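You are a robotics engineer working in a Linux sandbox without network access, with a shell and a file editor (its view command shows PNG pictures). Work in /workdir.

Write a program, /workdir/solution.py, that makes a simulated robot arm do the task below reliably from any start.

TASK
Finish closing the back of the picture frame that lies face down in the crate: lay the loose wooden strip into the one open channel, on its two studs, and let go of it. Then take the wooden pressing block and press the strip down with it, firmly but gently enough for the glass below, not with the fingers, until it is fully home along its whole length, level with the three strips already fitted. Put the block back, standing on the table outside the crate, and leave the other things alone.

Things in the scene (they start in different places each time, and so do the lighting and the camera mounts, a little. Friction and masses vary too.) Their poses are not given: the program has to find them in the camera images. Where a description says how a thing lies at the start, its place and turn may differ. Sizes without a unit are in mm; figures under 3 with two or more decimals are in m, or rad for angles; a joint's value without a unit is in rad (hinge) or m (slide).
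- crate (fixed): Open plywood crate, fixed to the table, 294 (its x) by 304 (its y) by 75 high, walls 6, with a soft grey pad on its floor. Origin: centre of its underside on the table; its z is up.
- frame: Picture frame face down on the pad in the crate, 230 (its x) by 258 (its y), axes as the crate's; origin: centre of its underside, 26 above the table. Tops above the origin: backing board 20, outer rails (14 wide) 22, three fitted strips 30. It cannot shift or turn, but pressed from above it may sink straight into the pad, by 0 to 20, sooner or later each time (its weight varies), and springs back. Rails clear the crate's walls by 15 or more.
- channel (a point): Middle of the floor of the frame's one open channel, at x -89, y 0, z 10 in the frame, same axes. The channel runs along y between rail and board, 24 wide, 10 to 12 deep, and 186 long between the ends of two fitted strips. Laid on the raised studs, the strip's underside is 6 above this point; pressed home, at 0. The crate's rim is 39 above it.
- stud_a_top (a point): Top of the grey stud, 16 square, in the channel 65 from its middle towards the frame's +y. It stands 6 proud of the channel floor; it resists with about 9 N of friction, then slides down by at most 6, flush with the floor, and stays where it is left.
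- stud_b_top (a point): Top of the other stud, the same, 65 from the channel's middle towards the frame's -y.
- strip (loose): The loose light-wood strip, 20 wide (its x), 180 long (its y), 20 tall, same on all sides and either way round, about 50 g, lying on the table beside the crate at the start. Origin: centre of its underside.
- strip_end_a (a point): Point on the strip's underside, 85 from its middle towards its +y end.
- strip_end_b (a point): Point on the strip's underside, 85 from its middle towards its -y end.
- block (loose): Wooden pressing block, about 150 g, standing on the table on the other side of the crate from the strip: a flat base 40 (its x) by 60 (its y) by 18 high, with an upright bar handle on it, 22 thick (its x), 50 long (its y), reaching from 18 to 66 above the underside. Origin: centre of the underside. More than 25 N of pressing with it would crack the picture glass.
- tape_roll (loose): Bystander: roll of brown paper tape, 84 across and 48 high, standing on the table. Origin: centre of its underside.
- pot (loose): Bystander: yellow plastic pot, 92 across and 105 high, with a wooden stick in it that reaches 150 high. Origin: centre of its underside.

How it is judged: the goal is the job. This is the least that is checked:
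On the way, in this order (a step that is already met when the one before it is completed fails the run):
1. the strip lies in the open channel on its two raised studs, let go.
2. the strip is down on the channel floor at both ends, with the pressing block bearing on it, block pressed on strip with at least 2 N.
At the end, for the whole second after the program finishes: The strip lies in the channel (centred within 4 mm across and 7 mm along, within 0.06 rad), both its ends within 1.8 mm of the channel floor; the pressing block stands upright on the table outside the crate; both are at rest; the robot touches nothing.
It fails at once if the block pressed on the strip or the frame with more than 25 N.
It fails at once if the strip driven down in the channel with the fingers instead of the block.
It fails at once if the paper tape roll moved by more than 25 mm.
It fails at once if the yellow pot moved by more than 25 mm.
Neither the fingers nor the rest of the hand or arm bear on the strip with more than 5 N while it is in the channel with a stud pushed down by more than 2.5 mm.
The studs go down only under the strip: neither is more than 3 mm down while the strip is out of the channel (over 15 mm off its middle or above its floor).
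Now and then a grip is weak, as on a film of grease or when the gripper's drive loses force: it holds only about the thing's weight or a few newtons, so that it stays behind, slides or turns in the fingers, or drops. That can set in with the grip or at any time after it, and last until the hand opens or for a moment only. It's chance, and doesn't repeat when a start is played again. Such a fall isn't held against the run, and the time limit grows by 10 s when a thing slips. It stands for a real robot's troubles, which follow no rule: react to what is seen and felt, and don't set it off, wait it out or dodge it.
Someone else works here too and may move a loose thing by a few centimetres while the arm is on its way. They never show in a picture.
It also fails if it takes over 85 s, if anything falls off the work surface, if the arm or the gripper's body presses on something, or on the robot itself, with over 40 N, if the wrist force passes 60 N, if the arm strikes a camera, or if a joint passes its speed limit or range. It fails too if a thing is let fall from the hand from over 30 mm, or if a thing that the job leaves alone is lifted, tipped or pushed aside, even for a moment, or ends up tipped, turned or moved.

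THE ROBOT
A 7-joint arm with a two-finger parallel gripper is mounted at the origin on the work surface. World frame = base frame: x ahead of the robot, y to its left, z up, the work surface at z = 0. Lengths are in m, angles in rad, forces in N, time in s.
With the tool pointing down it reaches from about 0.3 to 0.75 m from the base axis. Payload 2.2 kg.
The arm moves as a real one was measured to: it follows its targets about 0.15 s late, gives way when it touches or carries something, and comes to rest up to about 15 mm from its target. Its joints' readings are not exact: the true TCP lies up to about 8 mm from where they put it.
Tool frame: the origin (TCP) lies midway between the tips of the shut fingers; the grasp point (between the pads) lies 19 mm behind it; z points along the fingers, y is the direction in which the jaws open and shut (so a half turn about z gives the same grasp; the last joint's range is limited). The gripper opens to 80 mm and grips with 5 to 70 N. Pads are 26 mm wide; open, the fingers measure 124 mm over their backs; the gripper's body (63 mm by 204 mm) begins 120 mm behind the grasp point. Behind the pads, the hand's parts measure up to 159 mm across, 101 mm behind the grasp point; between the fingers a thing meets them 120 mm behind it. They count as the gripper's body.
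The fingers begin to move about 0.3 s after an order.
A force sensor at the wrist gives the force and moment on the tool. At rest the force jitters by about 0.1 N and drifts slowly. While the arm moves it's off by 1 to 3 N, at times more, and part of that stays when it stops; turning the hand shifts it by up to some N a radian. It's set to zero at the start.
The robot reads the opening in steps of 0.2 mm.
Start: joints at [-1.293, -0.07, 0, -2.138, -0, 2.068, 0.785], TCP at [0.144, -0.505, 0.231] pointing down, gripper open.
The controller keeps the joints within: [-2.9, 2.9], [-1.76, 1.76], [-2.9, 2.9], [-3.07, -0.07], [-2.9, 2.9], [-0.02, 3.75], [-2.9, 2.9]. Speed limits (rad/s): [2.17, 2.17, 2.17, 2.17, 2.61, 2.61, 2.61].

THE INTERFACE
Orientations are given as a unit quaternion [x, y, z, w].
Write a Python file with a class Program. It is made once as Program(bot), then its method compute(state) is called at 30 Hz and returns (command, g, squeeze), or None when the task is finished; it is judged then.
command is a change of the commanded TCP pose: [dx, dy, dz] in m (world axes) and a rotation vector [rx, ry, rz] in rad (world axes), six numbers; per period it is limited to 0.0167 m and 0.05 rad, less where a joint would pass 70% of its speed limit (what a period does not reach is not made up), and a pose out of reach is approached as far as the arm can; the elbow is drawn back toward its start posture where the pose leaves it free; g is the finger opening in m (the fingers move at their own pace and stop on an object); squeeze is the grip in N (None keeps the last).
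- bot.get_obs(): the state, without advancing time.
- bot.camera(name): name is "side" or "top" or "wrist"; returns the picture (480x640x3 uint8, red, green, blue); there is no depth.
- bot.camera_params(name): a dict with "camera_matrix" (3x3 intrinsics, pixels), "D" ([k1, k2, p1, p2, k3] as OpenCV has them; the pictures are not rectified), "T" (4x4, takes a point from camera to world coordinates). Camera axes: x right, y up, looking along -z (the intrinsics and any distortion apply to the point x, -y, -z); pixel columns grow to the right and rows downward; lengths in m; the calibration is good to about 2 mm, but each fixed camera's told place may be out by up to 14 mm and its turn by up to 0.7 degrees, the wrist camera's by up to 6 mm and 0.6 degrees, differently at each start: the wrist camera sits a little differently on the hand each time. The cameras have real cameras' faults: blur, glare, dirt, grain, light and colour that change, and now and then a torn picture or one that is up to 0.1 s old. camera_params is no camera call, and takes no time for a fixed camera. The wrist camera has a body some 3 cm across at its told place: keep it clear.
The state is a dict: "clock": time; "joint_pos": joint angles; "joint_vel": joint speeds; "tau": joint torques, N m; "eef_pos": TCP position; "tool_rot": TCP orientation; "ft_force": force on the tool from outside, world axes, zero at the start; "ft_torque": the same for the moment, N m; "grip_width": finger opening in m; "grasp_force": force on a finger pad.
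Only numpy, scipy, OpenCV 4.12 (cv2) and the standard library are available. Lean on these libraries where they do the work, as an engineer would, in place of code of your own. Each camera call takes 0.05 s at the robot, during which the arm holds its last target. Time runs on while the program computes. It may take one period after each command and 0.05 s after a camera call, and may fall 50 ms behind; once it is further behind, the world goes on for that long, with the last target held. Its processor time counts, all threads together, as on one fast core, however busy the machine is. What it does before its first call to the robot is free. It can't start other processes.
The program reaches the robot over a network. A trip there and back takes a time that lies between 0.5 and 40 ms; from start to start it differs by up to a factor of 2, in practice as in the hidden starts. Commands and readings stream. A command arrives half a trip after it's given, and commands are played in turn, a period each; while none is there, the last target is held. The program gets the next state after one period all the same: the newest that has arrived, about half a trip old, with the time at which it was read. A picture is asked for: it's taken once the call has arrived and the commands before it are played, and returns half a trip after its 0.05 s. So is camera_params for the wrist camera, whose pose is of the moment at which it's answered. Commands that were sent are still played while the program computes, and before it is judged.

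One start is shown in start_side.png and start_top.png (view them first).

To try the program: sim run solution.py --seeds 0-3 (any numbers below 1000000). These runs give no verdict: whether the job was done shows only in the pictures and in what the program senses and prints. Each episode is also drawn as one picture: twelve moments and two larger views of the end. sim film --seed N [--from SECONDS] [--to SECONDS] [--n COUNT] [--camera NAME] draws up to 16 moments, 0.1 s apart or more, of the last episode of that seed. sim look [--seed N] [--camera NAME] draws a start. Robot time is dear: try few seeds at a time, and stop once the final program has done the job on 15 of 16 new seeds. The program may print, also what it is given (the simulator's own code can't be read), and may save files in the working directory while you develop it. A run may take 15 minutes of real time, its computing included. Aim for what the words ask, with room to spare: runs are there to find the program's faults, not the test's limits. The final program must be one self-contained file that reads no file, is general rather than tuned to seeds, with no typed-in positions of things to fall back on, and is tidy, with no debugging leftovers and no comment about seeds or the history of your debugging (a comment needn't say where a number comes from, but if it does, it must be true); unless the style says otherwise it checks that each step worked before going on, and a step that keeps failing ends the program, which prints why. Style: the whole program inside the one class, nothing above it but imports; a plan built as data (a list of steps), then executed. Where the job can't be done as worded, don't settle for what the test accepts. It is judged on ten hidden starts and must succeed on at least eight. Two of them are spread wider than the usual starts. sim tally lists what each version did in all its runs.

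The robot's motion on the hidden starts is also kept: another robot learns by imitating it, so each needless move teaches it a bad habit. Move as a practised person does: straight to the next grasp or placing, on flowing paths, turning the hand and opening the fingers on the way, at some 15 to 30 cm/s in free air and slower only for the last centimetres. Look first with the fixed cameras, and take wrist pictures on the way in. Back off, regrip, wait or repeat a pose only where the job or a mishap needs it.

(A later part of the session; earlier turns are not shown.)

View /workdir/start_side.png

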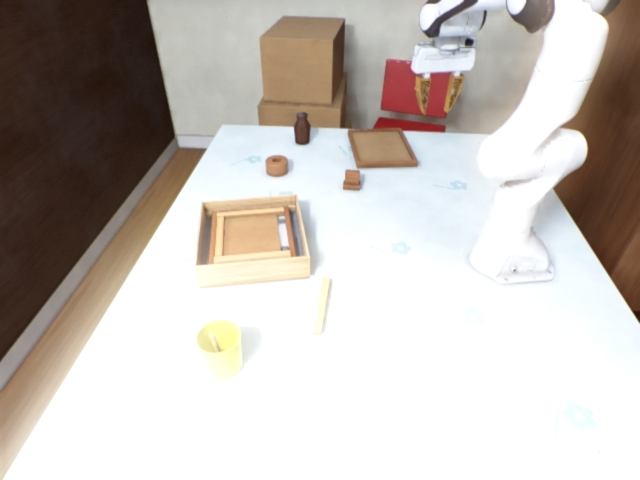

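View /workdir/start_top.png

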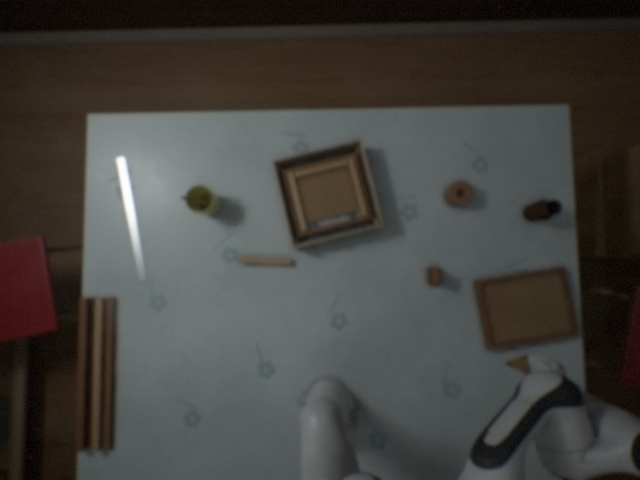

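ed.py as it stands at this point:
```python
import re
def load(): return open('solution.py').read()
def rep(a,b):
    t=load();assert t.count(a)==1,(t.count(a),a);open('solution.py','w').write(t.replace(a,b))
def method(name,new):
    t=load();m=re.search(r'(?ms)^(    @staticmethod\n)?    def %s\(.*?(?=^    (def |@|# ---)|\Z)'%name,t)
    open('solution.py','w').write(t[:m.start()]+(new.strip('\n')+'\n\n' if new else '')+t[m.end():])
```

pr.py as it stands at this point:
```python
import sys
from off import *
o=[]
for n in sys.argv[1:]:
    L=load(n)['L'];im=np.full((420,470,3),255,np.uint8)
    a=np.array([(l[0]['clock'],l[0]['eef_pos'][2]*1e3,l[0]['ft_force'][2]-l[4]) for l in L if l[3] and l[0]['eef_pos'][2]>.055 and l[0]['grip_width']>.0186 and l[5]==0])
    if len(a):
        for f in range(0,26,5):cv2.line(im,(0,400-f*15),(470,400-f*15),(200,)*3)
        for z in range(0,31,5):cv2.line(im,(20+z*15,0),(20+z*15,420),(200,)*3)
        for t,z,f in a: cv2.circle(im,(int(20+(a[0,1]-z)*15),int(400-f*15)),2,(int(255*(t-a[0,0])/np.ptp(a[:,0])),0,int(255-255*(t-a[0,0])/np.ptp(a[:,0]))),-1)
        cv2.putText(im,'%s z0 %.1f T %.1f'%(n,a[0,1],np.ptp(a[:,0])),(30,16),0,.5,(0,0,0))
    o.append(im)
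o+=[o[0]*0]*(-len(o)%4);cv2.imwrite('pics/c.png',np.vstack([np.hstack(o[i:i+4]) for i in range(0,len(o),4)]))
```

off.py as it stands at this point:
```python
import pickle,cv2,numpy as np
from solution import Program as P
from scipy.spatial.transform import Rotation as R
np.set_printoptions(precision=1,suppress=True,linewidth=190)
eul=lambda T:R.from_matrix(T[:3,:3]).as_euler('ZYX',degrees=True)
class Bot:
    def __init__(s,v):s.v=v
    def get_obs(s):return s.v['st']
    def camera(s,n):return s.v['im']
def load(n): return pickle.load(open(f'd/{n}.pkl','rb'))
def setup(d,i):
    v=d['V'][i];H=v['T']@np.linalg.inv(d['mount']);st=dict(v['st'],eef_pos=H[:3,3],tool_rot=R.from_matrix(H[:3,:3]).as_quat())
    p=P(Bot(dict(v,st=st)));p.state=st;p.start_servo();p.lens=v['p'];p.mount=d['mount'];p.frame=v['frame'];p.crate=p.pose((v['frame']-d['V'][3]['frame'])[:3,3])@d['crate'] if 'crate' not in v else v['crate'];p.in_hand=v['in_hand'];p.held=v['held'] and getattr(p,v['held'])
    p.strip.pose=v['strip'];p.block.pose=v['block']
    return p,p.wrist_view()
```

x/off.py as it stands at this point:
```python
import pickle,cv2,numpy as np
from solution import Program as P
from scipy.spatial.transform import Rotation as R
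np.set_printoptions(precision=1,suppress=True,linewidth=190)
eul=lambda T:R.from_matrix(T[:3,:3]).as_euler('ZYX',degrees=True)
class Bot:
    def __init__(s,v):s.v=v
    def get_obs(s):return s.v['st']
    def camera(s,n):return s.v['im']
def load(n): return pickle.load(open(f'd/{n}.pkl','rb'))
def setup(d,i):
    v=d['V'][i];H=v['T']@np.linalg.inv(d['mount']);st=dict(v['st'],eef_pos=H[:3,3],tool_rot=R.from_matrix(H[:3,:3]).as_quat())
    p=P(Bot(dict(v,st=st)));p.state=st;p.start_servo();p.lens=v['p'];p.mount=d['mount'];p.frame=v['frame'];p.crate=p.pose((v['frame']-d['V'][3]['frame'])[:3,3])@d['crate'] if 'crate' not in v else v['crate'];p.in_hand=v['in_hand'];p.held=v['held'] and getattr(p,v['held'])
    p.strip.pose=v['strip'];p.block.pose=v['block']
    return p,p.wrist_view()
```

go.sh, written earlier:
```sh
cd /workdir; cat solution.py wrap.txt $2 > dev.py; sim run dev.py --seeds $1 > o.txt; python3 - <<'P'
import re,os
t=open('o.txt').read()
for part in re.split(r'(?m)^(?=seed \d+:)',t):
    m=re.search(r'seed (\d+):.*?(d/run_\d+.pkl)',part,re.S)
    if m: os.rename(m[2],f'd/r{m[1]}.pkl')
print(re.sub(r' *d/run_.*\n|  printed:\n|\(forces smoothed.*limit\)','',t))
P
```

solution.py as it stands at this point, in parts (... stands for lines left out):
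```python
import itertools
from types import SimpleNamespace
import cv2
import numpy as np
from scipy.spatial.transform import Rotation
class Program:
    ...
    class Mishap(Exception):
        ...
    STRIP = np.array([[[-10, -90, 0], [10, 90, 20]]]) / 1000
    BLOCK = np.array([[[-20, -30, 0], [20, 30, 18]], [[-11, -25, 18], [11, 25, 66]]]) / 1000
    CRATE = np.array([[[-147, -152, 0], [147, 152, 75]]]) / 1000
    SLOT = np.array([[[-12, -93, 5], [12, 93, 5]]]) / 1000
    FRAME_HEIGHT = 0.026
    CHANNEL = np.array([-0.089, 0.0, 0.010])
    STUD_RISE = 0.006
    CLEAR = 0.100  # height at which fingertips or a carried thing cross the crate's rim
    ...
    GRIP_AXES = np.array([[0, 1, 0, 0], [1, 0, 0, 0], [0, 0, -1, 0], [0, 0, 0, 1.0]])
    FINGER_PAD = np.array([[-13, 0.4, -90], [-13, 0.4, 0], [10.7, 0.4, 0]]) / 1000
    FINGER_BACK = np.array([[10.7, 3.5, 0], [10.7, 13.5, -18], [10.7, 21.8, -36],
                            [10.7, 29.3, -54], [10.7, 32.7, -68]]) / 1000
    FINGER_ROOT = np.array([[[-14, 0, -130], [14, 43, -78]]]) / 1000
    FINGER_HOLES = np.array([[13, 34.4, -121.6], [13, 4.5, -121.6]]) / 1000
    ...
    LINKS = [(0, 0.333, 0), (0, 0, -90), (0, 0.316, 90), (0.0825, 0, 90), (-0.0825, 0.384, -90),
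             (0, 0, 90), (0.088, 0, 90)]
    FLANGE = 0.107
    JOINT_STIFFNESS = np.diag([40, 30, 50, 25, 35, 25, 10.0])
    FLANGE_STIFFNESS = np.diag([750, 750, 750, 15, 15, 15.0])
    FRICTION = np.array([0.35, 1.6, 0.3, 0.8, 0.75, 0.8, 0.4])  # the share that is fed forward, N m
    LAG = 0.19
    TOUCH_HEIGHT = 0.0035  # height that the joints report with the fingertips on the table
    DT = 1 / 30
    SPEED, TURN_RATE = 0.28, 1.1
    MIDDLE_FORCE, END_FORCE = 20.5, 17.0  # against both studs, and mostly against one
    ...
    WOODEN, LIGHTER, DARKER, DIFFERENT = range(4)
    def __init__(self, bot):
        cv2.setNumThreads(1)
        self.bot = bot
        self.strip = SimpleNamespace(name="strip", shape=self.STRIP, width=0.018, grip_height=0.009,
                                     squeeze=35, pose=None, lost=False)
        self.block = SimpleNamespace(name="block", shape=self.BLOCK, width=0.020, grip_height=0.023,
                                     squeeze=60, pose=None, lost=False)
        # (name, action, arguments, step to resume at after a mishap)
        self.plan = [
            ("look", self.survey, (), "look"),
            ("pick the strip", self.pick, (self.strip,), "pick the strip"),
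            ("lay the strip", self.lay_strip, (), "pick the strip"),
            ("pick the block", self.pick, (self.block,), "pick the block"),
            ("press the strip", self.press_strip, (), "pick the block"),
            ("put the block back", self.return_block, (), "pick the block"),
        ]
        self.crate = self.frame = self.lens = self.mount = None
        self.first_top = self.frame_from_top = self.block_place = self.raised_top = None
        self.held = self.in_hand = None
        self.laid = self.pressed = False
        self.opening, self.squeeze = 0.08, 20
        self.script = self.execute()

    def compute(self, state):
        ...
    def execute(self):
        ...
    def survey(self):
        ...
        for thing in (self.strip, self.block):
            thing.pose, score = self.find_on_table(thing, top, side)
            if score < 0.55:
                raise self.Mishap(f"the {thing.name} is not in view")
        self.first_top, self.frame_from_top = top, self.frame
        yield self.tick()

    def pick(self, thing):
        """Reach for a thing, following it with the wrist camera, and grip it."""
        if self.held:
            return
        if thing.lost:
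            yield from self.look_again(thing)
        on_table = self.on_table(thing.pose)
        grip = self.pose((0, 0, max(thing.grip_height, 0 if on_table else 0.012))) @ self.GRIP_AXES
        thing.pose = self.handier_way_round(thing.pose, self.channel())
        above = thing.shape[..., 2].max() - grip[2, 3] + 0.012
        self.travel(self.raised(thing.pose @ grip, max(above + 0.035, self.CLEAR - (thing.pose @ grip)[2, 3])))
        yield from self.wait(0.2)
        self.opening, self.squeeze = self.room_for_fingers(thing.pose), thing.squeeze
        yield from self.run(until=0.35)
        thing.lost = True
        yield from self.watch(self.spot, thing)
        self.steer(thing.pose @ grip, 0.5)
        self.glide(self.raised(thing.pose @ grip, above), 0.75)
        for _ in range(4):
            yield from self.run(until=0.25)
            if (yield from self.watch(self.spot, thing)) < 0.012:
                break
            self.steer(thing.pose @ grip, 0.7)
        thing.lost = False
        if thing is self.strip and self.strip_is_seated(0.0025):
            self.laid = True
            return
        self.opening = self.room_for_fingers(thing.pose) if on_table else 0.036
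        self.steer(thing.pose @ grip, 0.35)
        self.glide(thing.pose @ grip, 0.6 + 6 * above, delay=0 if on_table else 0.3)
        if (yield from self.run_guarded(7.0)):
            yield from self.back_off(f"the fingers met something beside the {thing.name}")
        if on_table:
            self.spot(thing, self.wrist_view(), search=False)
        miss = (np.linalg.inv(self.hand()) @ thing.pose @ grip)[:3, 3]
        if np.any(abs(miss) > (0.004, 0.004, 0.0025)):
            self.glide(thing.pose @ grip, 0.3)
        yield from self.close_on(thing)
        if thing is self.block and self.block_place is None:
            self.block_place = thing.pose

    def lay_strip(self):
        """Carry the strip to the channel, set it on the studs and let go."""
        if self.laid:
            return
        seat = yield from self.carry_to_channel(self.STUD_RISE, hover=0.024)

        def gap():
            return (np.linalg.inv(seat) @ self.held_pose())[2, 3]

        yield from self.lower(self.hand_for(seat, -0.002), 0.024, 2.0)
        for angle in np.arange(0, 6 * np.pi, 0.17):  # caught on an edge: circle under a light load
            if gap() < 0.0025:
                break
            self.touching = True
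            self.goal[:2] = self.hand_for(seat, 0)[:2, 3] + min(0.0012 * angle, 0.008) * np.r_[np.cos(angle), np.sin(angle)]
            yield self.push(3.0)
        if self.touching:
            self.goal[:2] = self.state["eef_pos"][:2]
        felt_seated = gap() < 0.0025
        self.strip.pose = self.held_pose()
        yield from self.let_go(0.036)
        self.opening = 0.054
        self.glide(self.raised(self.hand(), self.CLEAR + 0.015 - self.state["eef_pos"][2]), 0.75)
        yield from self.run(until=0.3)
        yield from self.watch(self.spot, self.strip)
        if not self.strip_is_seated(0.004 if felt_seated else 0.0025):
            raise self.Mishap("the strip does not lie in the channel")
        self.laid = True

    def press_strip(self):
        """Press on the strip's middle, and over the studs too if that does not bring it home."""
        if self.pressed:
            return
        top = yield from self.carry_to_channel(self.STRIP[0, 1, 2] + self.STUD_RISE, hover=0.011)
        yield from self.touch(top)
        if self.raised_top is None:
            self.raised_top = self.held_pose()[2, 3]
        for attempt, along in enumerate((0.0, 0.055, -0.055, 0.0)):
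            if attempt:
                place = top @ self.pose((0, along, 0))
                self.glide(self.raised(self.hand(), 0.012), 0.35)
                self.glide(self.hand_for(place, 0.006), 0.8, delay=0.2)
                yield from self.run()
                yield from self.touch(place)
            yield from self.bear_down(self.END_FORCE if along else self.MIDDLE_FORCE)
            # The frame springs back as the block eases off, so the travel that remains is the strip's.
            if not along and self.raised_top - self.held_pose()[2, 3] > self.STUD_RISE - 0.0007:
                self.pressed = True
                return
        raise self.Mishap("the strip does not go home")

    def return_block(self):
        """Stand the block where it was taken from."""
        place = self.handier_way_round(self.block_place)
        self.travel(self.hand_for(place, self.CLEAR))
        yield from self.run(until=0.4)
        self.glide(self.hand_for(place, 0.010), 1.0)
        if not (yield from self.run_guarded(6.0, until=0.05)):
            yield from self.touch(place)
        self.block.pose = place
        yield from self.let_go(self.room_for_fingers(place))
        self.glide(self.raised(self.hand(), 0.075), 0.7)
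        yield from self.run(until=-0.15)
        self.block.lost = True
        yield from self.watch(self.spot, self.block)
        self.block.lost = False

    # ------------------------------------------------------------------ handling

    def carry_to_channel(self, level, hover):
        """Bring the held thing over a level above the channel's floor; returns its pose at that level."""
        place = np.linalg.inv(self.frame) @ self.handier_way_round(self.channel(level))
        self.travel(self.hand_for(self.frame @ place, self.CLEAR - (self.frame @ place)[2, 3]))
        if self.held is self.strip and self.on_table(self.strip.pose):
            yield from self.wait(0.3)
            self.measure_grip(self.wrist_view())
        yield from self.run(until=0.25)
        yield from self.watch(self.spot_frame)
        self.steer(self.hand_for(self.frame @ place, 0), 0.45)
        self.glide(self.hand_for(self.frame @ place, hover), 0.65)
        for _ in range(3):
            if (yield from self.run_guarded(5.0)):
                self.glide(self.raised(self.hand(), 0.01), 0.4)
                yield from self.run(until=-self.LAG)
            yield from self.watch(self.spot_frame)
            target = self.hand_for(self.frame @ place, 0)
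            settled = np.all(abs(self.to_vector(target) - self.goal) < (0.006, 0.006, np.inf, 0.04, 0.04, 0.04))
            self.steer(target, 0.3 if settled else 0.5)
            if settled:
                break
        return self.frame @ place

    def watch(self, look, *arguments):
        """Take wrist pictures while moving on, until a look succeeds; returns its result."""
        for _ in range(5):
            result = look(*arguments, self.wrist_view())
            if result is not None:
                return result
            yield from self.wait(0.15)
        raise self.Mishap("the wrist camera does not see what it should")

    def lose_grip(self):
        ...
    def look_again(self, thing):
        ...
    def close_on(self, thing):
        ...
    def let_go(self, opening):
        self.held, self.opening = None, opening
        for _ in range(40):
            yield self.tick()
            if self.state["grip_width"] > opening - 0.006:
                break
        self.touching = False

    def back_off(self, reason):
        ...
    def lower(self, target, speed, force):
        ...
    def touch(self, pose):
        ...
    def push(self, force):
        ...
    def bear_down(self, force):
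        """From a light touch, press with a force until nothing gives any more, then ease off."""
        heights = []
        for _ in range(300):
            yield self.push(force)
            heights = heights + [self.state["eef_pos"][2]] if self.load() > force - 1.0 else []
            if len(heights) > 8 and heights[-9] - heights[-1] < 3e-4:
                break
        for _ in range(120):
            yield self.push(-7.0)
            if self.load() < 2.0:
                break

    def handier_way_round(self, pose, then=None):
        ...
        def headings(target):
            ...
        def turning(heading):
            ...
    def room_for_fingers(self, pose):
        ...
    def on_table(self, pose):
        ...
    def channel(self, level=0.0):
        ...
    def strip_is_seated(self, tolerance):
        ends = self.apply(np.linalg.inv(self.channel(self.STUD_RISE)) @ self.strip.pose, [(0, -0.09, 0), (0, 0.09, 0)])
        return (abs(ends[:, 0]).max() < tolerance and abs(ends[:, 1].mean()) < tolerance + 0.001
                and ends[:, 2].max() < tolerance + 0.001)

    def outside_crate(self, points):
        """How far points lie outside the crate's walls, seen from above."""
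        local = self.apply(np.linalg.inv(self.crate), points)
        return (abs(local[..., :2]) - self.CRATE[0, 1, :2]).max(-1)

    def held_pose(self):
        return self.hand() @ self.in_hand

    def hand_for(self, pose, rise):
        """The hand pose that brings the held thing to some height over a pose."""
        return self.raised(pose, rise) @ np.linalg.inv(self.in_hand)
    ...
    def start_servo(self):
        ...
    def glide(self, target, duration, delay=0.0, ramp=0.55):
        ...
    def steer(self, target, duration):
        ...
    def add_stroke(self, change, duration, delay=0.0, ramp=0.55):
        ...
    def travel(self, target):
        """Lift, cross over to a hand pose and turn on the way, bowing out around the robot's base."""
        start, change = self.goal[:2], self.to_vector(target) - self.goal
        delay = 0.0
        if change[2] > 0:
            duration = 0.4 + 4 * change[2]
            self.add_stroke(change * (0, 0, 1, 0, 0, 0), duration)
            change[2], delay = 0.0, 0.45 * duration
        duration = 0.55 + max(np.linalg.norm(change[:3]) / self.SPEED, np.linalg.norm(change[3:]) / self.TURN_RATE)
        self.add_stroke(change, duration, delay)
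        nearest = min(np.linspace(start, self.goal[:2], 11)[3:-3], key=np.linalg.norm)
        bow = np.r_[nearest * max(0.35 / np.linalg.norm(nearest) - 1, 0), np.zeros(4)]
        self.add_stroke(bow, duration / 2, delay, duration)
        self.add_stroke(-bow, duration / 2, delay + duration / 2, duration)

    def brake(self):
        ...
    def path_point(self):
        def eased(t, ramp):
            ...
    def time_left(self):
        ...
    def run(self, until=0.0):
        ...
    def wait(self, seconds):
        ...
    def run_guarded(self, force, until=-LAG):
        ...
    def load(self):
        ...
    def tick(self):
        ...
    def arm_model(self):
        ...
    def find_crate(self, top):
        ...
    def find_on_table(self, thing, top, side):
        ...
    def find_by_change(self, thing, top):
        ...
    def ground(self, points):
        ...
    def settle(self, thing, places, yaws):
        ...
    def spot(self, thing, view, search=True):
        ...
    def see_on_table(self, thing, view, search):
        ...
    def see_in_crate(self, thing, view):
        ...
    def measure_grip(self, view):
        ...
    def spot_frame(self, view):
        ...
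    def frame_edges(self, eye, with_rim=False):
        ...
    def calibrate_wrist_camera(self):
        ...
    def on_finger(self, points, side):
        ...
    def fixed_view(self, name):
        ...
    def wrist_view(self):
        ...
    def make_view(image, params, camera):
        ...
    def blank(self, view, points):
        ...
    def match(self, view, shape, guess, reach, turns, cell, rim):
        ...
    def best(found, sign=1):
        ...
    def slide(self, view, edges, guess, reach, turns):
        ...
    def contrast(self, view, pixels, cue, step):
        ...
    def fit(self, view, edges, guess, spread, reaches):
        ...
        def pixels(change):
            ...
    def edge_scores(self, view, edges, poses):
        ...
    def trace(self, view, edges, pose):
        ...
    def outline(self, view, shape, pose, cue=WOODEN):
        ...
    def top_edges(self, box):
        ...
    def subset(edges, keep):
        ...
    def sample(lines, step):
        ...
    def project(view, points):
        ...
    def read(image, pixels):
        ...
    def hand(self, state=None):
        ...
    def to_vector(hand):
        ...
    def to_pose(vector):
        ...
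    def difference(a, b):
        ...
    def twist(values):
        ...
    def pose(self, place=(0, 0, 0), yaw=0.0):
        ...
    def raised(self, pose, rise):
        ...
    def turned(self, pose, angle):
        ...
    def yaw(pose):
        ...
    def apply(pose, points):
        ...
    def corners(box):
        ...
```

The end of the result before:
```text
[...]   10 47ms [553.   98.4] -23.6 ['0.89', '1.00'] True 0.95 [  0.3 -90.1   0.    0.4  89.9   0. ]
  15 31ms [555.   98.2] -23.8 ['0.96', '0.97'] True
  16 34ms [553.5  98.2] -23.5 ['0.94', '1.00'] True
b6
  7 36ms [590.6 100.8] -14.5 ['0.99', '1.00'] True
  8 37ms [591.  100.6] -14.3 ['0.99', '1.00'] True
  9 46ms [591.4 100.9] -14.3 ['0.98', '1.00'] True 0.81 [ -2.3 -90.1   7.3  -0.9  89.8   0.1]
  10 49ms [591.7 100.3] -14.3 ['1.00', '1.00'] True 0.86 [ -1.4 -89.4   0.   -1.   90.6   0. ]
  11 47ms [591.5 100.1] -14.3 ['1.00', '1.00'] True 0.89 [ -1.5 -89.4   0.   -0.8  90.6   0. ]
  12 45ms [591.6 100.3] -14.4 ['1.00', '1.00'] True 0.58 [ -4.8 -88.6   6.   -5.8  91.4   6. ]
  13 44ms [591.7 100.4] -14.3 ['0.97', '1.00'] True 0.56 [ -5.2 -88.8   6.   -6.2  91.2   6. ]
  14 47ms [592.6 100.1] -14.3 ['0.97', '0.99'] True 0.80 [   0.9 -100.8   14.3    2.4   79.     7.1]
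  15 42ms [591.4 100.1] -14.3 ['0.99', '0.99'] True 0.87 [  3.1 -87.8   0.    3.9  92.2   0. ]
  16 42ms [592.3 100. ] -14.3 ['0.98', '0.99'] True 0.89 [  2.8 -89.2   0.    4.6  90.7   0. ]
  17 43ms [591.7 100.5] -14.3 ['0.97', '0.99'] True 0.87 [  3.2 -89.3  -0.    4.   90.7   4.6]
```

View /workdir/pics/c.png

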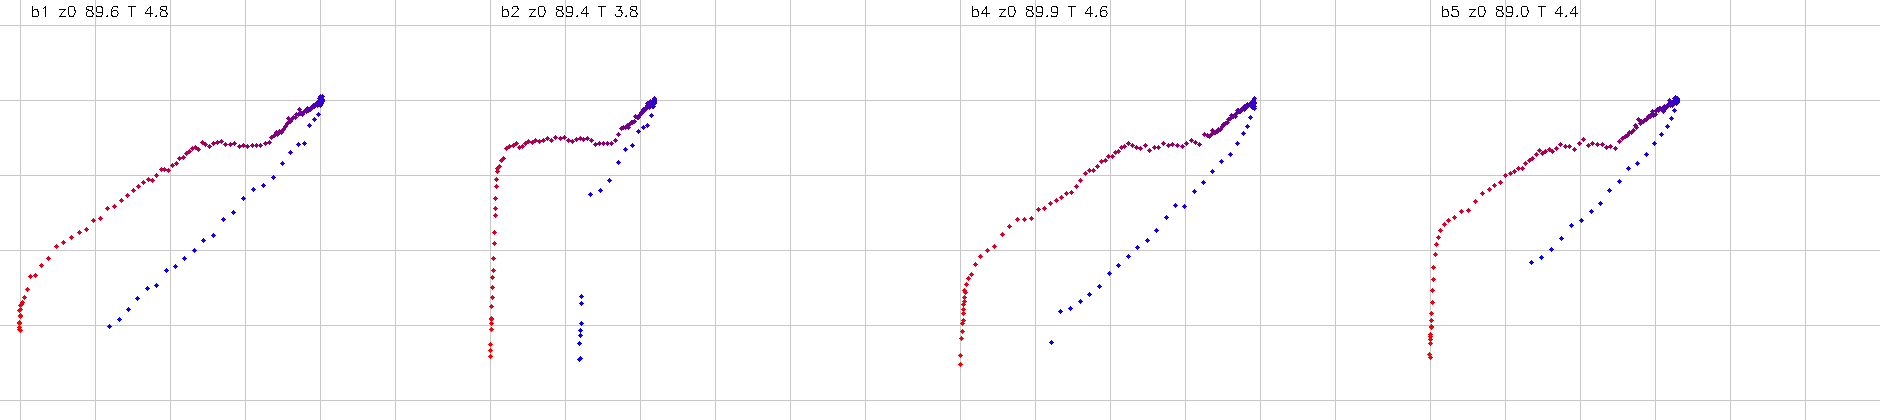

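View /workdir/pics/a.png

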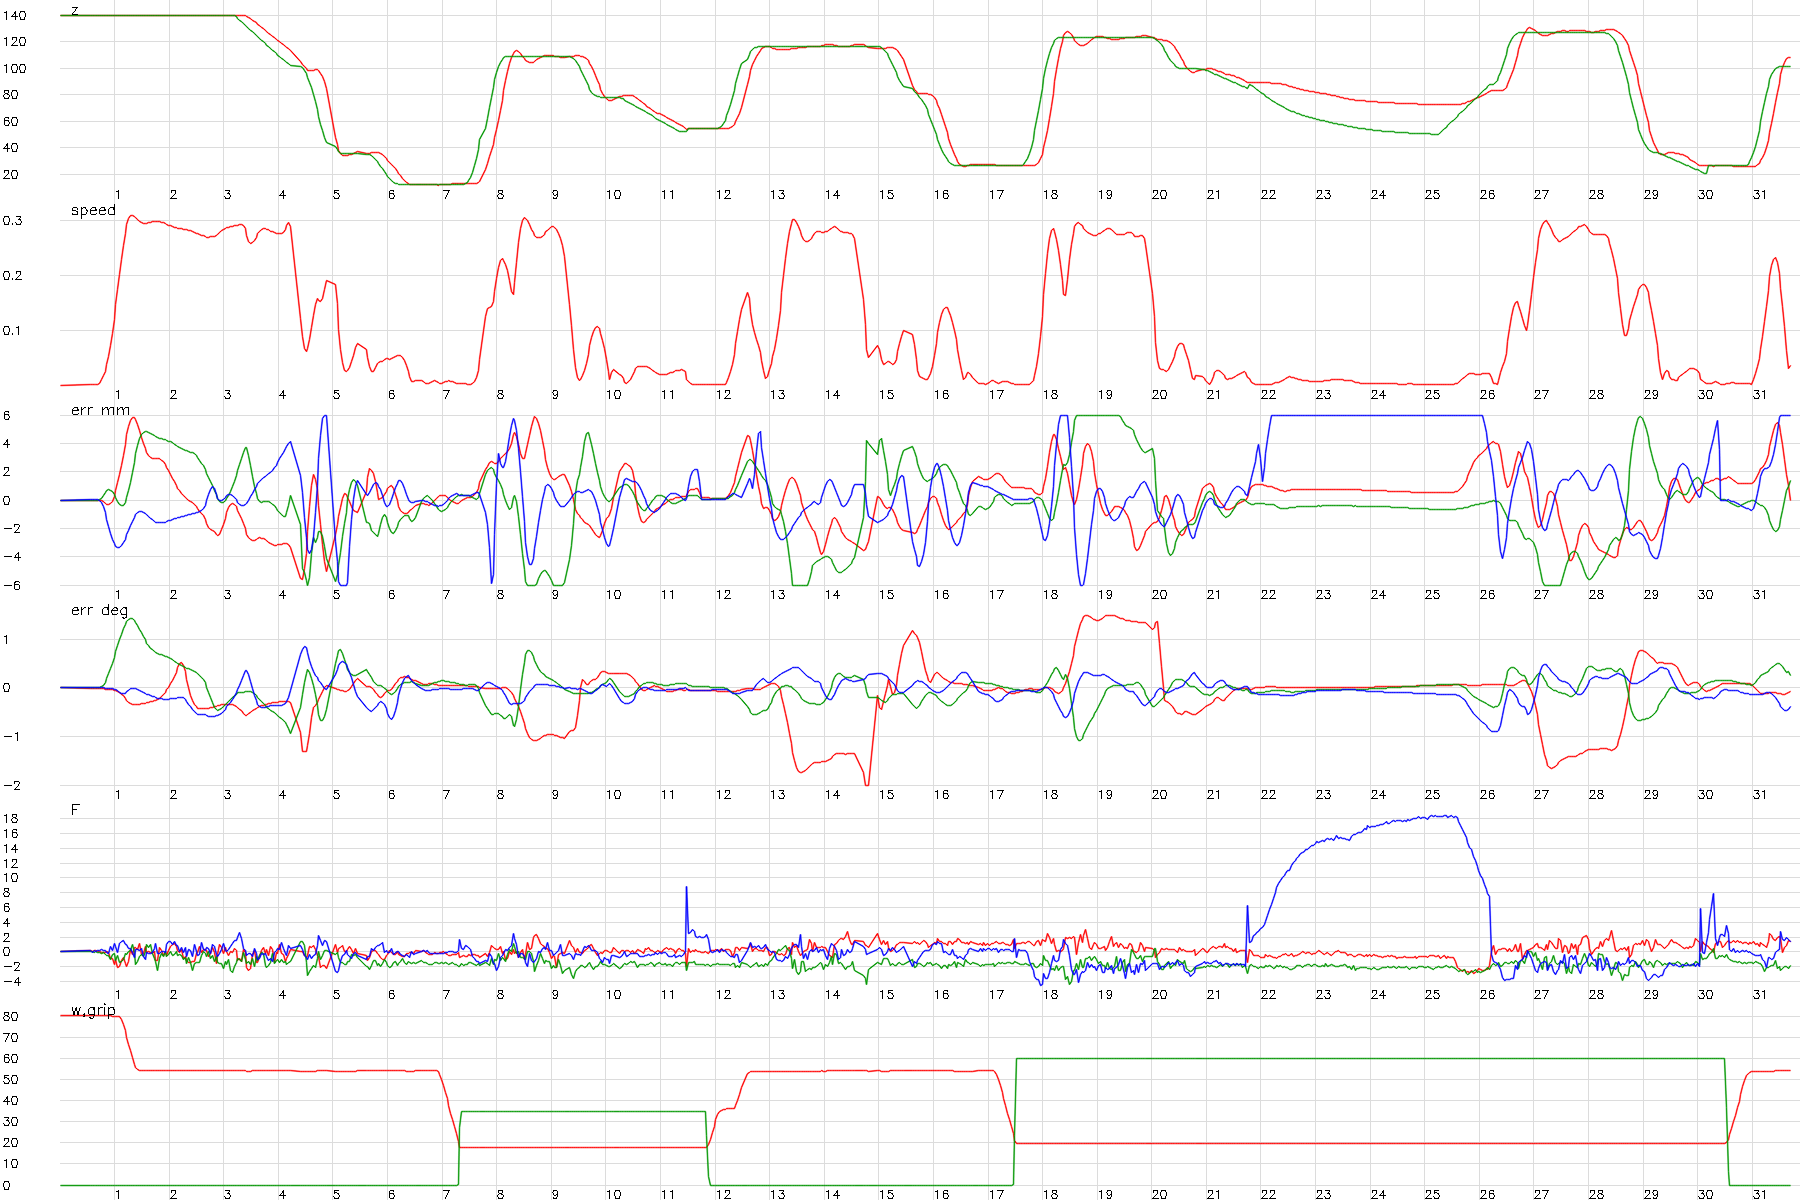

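```bash
cd /workdir; python3 - <<'E'
from ed import *
method('pick','''
    def pick(self, thing):
        """Reach for a thing, following it with the wrist camera, and grip it."""
        if self.held:
            return
        if thing.lost:
            yield from self.look_again(thing)
        thing.pose = self.handier_way_round(thing.pose, self.channel())
        above = thing.shape[..., 2].max() - thing.grip_height + 0.012
        self.travel(self.grip(thing, max(above + 0.035, self.CLEAR - self.grip(thing)[2, 3])))
        yield from self.wait(0.2)
        self.opening, self.squeeze = self.room_for_fingers(thing.pose), thing.squeeze
        yield from self.run(until=0.35)
        thing.lost = True  # until the wrist camera has confirmed it
        yield from self.watch(thing.name, self.spot, thing)
        self.steer(self.grip(thing), 0.5)
        self.glide(self.grip(thing, above), 0.8)
        for _ in range(4):
            yield from self.run(until=0.25)
            if (yield from self.watch(thing.name, self.spot, thing)) < 0.012:
                break
            self.steer(self.grip(thing), 0.65)
        thing.lost = False
        self.steer(self.grip(thing), 0.35)
        if self.on_table(thing.pose):
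            yield from self.take_from_table(thing, 0.6 + 6 * above)
        elif thing is self.strip and self.strip_is_seated(0.0025):
            self.laid = True
        else:
            yield from self.take_from_crate(thing)
''')
rep('''    def carry_to_channel(''','''    def take_from_table(self, thing, duration):
        self.glide(self.grip(thing), duration)
        if (yield from self.run_guarded(7.0)):
            yield from self.back_off(f"the fingers met something beside the {thing.name}")
        if self.spot(thing, self.wrist_view(), search=False) is None:
            self.spot(thing, self.wrist_view())
        miss = abs(np.linalg.inv(self.hand()) @ self.grip(thing))[:3, 3]
        if np.any(miss > (0.004, 0.004, 0.0025)):
            self.glide(self.grip(thing), 0.25 + 10 * miss.max())
            yield from self.run(until=0.2)
        yield from self.close_on(thing)
        if not thing.taken:
            thing.place, thing.taken = thing.pose, True

    def take_from_crate(self, thing):
        """Take a thing that fell. Its height is unsure, so the fingertips feel their way down."""
        self.opening = 0.036
        yield from self.run()
        if (yield from self.lower(self.grip(thing, -0.009), 0.035, 3.0)):
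            self.glide(self.raised(self.hand(), 0.003), 0.25)
        yield from self.close_on(thing)
        if thing is self.strip:  # the channel needs a more exact grip than this one
            yield from self.put_back(thing)
            yield from self.pick(thing)

    def carry_to_channel(''')
rep("pose=None, lost=False)\n        self.block","pose=None, place=None, taken=False, lost=False)\n        self.block")
rep("squeeze=60, pose=None, lost=False","squeeze=60, pose=None, place=None, taken=False, lost=False")
rep(" = self.block_place","")
rep('self.return_block, (),','self.put_back, (self.block,),')
method('return_block','''
    def put_back(self, thing):
        """Set the held thing down where it was first taken from, and see that it stands there."""
        place = self.handier_way_round(thing.place)
        self.travel(self.hand_for(place, self.CLEAR))
        yield from self.run(until=0.4)
        self.glide(self.hand_for(place, 0.009), 1.1)
        if not (yield from self.run_guarded(6.0, until=0.1)):
            yield from self.touch(place)
        thing.pose = place
        yield from self.let_go(self.room_for_fingers(place))
        self.glide(self.grip(thing, 0.075), 0.75)
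        yield from self.run(until=-0.15)
        thing.lost = True
        yield from self.watch(thing.name, self.spot, thing)
        thing.lost = False
''')
rep("def watch(self, look,","def watch(self, name, look,")
rep('"the wrist camera does not see what it should"','f"the wrist camera does not see the {name}"')
t=load().replace("self.watch(self.spot_frame)",'self.watch("frame", self.spot_frame)').replace("self.watch(self.spot, self.strip)",'self.watch("strip", self.spot, self.strip)');open('solution.py','w').write(t)
rep("    def held_pose(",'''    def grip(self, thing, rise=0.0):
        """The hand pose, pointing straight down, at some height over where it grips a thing."""
        return self.pose(thing.pose[:3, 3] + (0, 0, thing.grip_height + rise), self.yaw(thing.pose)) @ self.GRIP_AXES

    def held_pose(''')
rep('''        return (abs(ends[:, 0]).max() < tolerance and abs(ends[:, 1].mean()) < tolerance + 0.001
                and ends[:, 2].max() < tolerance + 0.001)''','''        return abs(ends[:, 0]).max() < tolerance and abs(ends[:, 1].mean()) < tolerance + 0.001''')
rep("        yield from self.run(until=0.25)\n        yield from self.watch(\"frame\"","        yield from self.run(until=0.4)\n        yield from self.watch(\"frame\"")
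rep("hover), 0.65)","hover), 0.85)")
rep("if (yield from self.run_guarded(5.0)):","if (yield from self.run_guarded(5.0, until=-0.12)):")
rep("if change[2] > 0:","if change[2] > 0.012:")
rep("duration = 0.4 + 4 * change[2]","duration = 0.5 + 4 * change[2]")
rep("0.0, 0.45 * duration","0.0, min(0.42 * duration, 4 * change[2] + 0.1)")
rep('''            yield from self.bear_down(self.END''','''            level = yield from self.bear_down(self.END''')
rep("self.raised_top - self.held_pose()[2, 3] > self.STUD_RISE - 0.0007","self.raised_top - level > self.STUD_RISE - 0.0008")
rep('''then ease off."""''','''then ease off.

        Returns the held thing's height just before it leaves the surface.
        """''')
rep('''            yield self.push(-7.0)
            if self.load() < 2.0:
                break
''','''            level = self.held_pose()[2, 3]
            yield self.push(-7.0)
            if self.load() < 2.0:
                break
        return level
''')
rep('if self.state["grip_width"] > opening - 0.006:','if self.state["grip_width"] > 0.028:')
t=open('wrap.txt').read().replace("yield from super().bear_down(f)","lv=yield from super().bear_down(f)").replace("s.raised_top-s.held_pose()[2,3]","s.raised_top-lv")+"        return lv\n";open('wrap.txt','w').write(t)
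E
bash go.sh 6-15 | grep -v drawn
```

```text
seed 6: ran (31.07 s, 0.46 s of it while the program computed)
  peaks : {'wrist_N': 18.98, 'joint_speed': 0.62}
    10.7 lower True [-0.2  0.3  5.7] [0.1 0.1 0.1] z 45.2
    11.7 seated True [ -1.9 -90.    7.1  -0.9  89.8  -0.1]
    20.0 lower True [ 0.6 -0.6 26.4] [-0.1 -0.1  0. ] z 65.9
    24.5 pressed net 6.01 max load 20.3
    28.1 lower True [  72.1 -380.   -36. ] [26.4 -0.1  0.1] z 3.5
    Done: the strip is home and the block is back on the table.
seed 7: ran (29.09 s, 0.64 s of it while the program computed)
  peaks : {'wrist_N': 18.3, 'joint_speed': 0.32}
    10.0 lower True [ 0.1 -0.   8.2] [ 0.2 -0.  -0. ] z 47.7
    11.0 seated True [  1.2 -90.    0.    0.4  90.    0. ]
    19.0 lower True [ 0.6 -0.1 26.9] [-0.2 -0.1 -0.1] z 66.4
    22.6 pressed net 6.05 max load 20.0
    26.1 lower True [-241.   103.7  -35.9] [83.1 -0.1  0.1] z 3.6
    Done: the strip is home and the block is back on the table.
seed 8: ran (30.19 s, 0.62 s of it while the program computed)
  peaks : {'wrist_N': 18.57, 'joint_speed': 0.36}; upsets: ['strip was moved 16 mm at 3.7 s']
    11.9 lower True [ 0.5 -0.1  6.4] [179.9   0.1  -0.1] z 45.9
    12.9 seated True [  1.3  89.7   0.    1.3 -90.3   0. ]
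    19.6 lower True [-0.2 -0.2 26.1] [179.8   0.1  -0.1] z 65.6
    24.4 pressed net 6.69 max load 20.2
    27.2 lower True [-116.9  -59.5  -36. ] [-170.4   -0.1    0.1] z 3.5
    Done: the strip is home and the block is back on the table.
seed 9: ran (31.72 s, 0.46 s of it while the program computed)
  peaks : {'wrist_N': 18.01, 'joint_speed': 0.55}; upsets: ['strip was moved 22 mm at 3.6 s']
    10.9 lower True [ 0.6 -0.3  6.7] [179.8  -0.    0.1] z 46.2
    11.9 seated True [  2.3  89.9   0.    0.9 -90.1   0. ]
    21.0 lower True [ 0.3 -0.8 25.9] [-179.9    0.     0.1] z 65.4
    24.9 pressed net 5.81 max load 20.2
    28.7 lower True [-329.5 -303.1  -36.1] [-114.8    0.1    0.2] z 3.4
    Done: the strip is home and the block is back on the table.
seed 10: ran (29.32 s, 0.59 s of it while the program computed)
  peaks : {'wrist_N': 18.58, 'joint_speed': 0.54}
    9.7 lower True [-0.1  0.5  7.6] [-0. -0. -0.] z 47.1
    10.8 seated True [  0.5 -89.5   0.    0.3  90.5   0. ]
    19.0 lower True [-0.2  0.4 26.4] [0.2 0.  0.1] z 65.9
    22.8 pressed net 5.90 max load 20.2
    26.3 lower True [-183.6   89.4  -36. ] [-74.7   0.    0.1] z 3.5
    Done: the strip is home and the block is back on the table.
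seed 11: ran (32.44 s, 0.57 s of it while the program computed)
  peaks : {'wrist_N': 18.85, 'joint_speed': 0.34}
    11.6 lower True [-0.  -0.1  6.4] [-0.1  0.1  0. ] z 45.9
    12.6 seated True [ -0.5 -90.7   0.   -0.5  89.3   0. ]
    21.0 lower True [ 0.8 -0.8 26.1] [ 0.  -0.1 -0. ] z 65.6
    25.9 pressed net 7.31 max load 20.5
    29.5 lower True [ 152.7 -346.1  -36. ] [-36.6   0.1   0.1] z 3.5
    Done: the strip is home and the block is back on the table.
seed 12: ran (30.27 s, 0.64 s of it while the program computed)
  peaks : {'wrist_N': 18.24, 'joint_speed': 0.25}
    10.1 lower True [ 0.3 -0.2  6.2] [ 0.1 -0.1 -0.1] z 45.7
    11.2 seated True [  0.3 -90.1   0.    1.8  89.9   0. ]
    19.3 lower True [ 0.3 -0.1 25.9] [-0.1 -0.1 -0. ] z 65.4
    23.8 pressed net 5.81 max load 20.1
    27.2 lower True [-289.   197.9  -36.1] [15.  -0.2 -0.1] z 3.4
    Done: the strip is home and the block is back on the table.
seed 13: ran (29.28 s, 0.59 s of it while the program computed)
  peaks : {'wrist_N': 17.93, 'joint_speed': 0.33}; upsets: ['strip was moved 32 mm at 2.1 s']
    10.4 lower True [ 0.5 -0.1  6.7] [ 0.2 -0.1 -0.1] z 46.2
    11.5 seated True [  0.3 -89.8   0.    1.4  90.2   0. ]
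    19.2 lower True [ 0.7  0.5 25.7] [-0.3 -0.1  0. ] z 65.2
    22.9 pressed net 6.12 max load 20.2
    26.3 lower True [-124.5  204.3  -36.1] [65.1 -0.1 -0.2] z 3.4
    Done: the strip is home and the block is back on the table.
seed 14: ran (30.66 s, 0.57 s of it while the program computed)
  peaks : {'wrist_N': 18.3, 'joint_speed': 0.36}
    12.1 lower True [ 0.6 -0.2  6.3] [-180.    0.    0.] z 45.8
    13.1 seated True [  1.9  90.1   0.    1.4 -89.9   0. ]
    20.5 lower True [ 0.4  0.  25.9] [-180.     0.1   -0. ] z 65.4
    24.4 pressed net 6.23 max load 20.1
    27.7 lower True [-157.9 -205.   -36. ] [-169.1    0.     0.1] z 3.5
    Done: the strip is home and the block is back on the table.
seed 15: ran (30.97 s, 0.52 s of it while the program computed)
  peaks : {'wrist_N': 18.33, 'joint_speed': 0.46}
    11.0 lower False [0.1 0.2 5.7] [ 0.1  0.  -0. ] z 45.2
    12.1 seated True [ -0.2 -90.    0.   -0.   90.    0. ]
    20.3 lower True [ 0.7 -0.4 27. ] [ 0.1 -0.1 -0. ] z 66.5
    24.5 pressed net 5.83 max load 19.9
    28.0 lower True [  63.7 -325.3  -36. ] [-82.3  -0.1  -0. ] z 3.5
    Done: the strip is home and the block is back on the table.
10 run
```

```bash
cd /workdir; for i in $(seq 6 15); do cp d/r$i.pkl d/c$i.pkl; done; cp $(ls -t pics/film_*_8.png | head -1) pics/d.png; python3 pr.py c6 c7 c8 c9 c10 c11 c14 c15; python3 - <<'E'
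from off import *
p=P(None)
for n,t0 in((7,10.0),(10,9.7)):
  for l in load(f'c{n}')['L']:
    s=l[0]
    if t0-.3<s['clock']<t0+.45: print('%.2f'%s['clock'],'%.1f'%(s['eef_pos'][2]*1e3),s['ft_force'],p.hand(s)[:3,:3].T@s['ft_torque']*1e3,'%.1f'%s['grasp_force'])
for n in range(6,16):
  d=load(f'c{n}');L=d['L'];print(n,[(np.linalg.inv(f['guess'])@f['fit']['pose'])[:3,3]*1e3 for f in d['F'] if f['who']=='measure_grip'],[(v['in_hand'][:3,3]*1e3,eul(v['in_hand'])[0].round(2)) for v in d['V'] if v['held']=='strip'][-1],'weak',[round(l[0]['clock'],1) for l in L if l[5]==0 and .1<l[0]['grasp_force']<25 and l[0]['grip_width']<.0205][::3])
E
```

View /workdir/pics/d.png

View /workdir/pics/c.png

```text
9.72 60.6 [-1.7 -0.3 -0.4] [  16.5 -124.6  -20.5] 35.0
9.76 59.8 [-1.6 -0.3 -0.5] [  20.7 -126.5  -15.9] 35.0
9.79 59.0 [-1.5 -0.  -0.6] [  22.5 -130.2  -18.5] 35.0
9.82 58.2 [-1.6 -0.3 -0.2] [  22.5 -122.   -19.9] 35.0
9.86 57.4 [-1.3  0.3 -0.2] [  20.4 -117.7  -19.8] 35.0
9.89 56.7 [-1.2 -0.1 -0.3] [  26.2 -116.   -22.6] 35.0
9.93 55.9 [-1.9 -0.6  1.8] [ 143.6 -185.5  -19.5] 35.0
9.96 55.6 [-2.8 -0.4  6.1] [ 388.6 -368.   -15.4] 35.0
9.99 55.7 [-2.2  0.   4.6] [ 271.8 -262.9  -26.9] 35.0
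10.03 55.7 [-2.2  0.2  3.5] [ 249.8 -206.2  -19.9] 35.0
10.06 55.7 [-2.2  0.4  3.9] [ 301.2 -156.6  -15.2] 35.0
10.09 55.7 [-2.1 -0.1  4.2] [ 234.9 -228.7    2.8] 35.0
10.12 55.7 [-2.4  0.3  4.4] [ 292.5 -210.1  -11.2] 35.0
10.16 55.7 [-2.6  0.3  4.2] [ 358.6 -218.2  -16.1] 35.0
10.19 55.7 [-2.5  0.2  4.2] [ 320.5 -202.7  -25.3] 35.0
10.22 55.7 [-2.5  0.3  4. ] [ 303.2 -205.9  -23. ] 35.0
10.26 55.7 [-2.5  0.2  4. ] [ 318.2 -214.   -24.4] 35.0
10.29 55.7 [-2.5  0.4  4.3] [ 320.4 -216.   -30.3] 35.0
10.32 55.7 [-2.5  0.3  4.3] [ 331.  -228.   -25.8] 16.9
10.36 55.7 [-1.9  0.4  2.6] [163.9 -58.3 -18.5] 2.8
10.39 55.6 [-1.8 -0.1 -0. ] [  55.3 -121.   -20.3] 0.0
10.43 55.6 [-1.3  0.1  0.2] [ -0.7 -95.2 -21. ] 0.0
9.42 62.0 [ 0.9 -1.2 -0.5] [  -8.9 -113.8  -29. ] 35.0
9.45 61.2 [ 0.9 -1.1 -1. ] [ -13.1 -100.6  -29. ] 35.0
9.48 60.3 [ 0.9 -1.6 -1.2] [  0.7 -95.1 -30.6] 35.0
9.52 59.5 [ 0.7 -0.9 -0.6] [ 10.  -83.6 -23.4] 35.0
9.55 58.7 [ 0.5 -0.6 -0.9] [  9.1 -79.7 -15.7] 35.0
9.58 57.9 [ 0.7 -0.7 -1. ] [ 20.8 -77.1 -18.1] 35.0
9.62 57.1 [ 0.6 -0.6 -0.9] [ 20.  -78.  -21.3] 35.0
9.65 56.3 [ 0.6 -0.2 -0.7] [ 24.1 -88.1 -23.2] 35.0
9.68 55.7 [-2.7 -0.6 12.1] [ 860.  -738.6  -26.7] 35.0
9.72 55.7 [ 1.1 -0.5  2. ] [ 47.7 -25.1 -28.6] 35.0
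9.75 55.7 [ 0.3 -0.9  2.1] [ 111.8 -130.7  -45.4] 35.0
9.78 55.7 [-0.8 -0.8  4. ] [ 399.9 -305.2  -29.9] 35.0
9.82 55.6 [-0.5 -0.4  5.5] [ 371.6 -158.1  -11.4] 35.0
9.85 55.7 [-0.5 -0.6  4.5] [ 303.5 -233.3  -12.6] 35.0
9.88 55.7 [-0.1 -0.9  2.8] [ 144.5 -195.2  -14.8] 35.0
9.92 55.7 [-0.2 -1.   3. ] [ 195.  -276.7  -15.7] 35.0
9.95 55.7 [-0.2 -0.8  3. ] [ 169.4 -247.   -18.1] 35.0
9.98 55.7 [-0.1 -0.8  3. ] [ 149.1 -217.1  -13. ] 35.0
10.02 55.7 [-0.2 -0.9  2.9] [ 154.2 -218.    -4.8] 35.0
10.05 55.7 [-0.3 -1.   3.1] [ 214.8 -274.9  -10.7] 35.0
10.08 55.7 [ 0.2 -0.9  1.6] [  78.4 -165.8  -17.6] 8.7
10.12 55.7 [ 0.7 -0.8  0.4] [  0.1 -76.6 -19.2] 0.0
6 [array([-0. ,  0.1, -0. ])] (array([-0.5, -0. ,  8.8]), np.float64(90.02)) weak [6.6]
7 [array([-0.3,  0.2, -0. ])] (array([ 1.1, -0.3,  7.9]), np.float64(89.95)) weak [5.5, 6.9]
8 [array([0.3, 0.3, 0. ])] (array([-0.6,  0.3,  8.2]), np.float64(90.16)) weak [7.0]
9 [array([-0.1,  0. , -0. ])] (array([-1.5, -0.1,  8.8]), np.float64(90.02)) weak [6.6]
10 [array([-0.4,  0.4, -0. ])] (array([ 1.3, -0.4,  8.6]), np.float64(89.98)) weak [5.2]
11 [array([ 0.1, -0.1, -0. ])] (array([-0.1,  0.1,  8.6]), np.float64(90.06)) weak [6.8]
12 [array([-0.3,  0.2, -0. ])] (array([ 0.2, -0.3,  7.9]), np.float64(89.95)) weak [5.2]
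13 [array([ 0.1, -0. , -0. ])] (array([-1.6,  0.1,  8.2]), np.float64(90.05)) weak [5.3]
14 [array([ 0.1,  0.1, -0. ])] (array([0.6, 0.1, 8.6]), np.float64(90.06)) weak [7.3]
15 [array([-0.1, -0.1, -0. ])] (array([ 1.2, -0.1,  8.9]), np.float64(90.02)) weak [7.0, 7.1, 7.3, 7.4, 7.5, 7.6, 7.7, 7.8, 7.9, 8.0, 8.1, 8.2, 8.3, 8.4, 8.5, 8.7, 8.8, 8.9, 9.0, 9.1, 9.2, 9.3, 9.4, 9.5, 9.6, 9.7, 9.8, 9.9, 10.0, 10.1, 10.2, 10.3, 10.4, 10.5, 10.6, 10.7, 10.8, 10.9]
```

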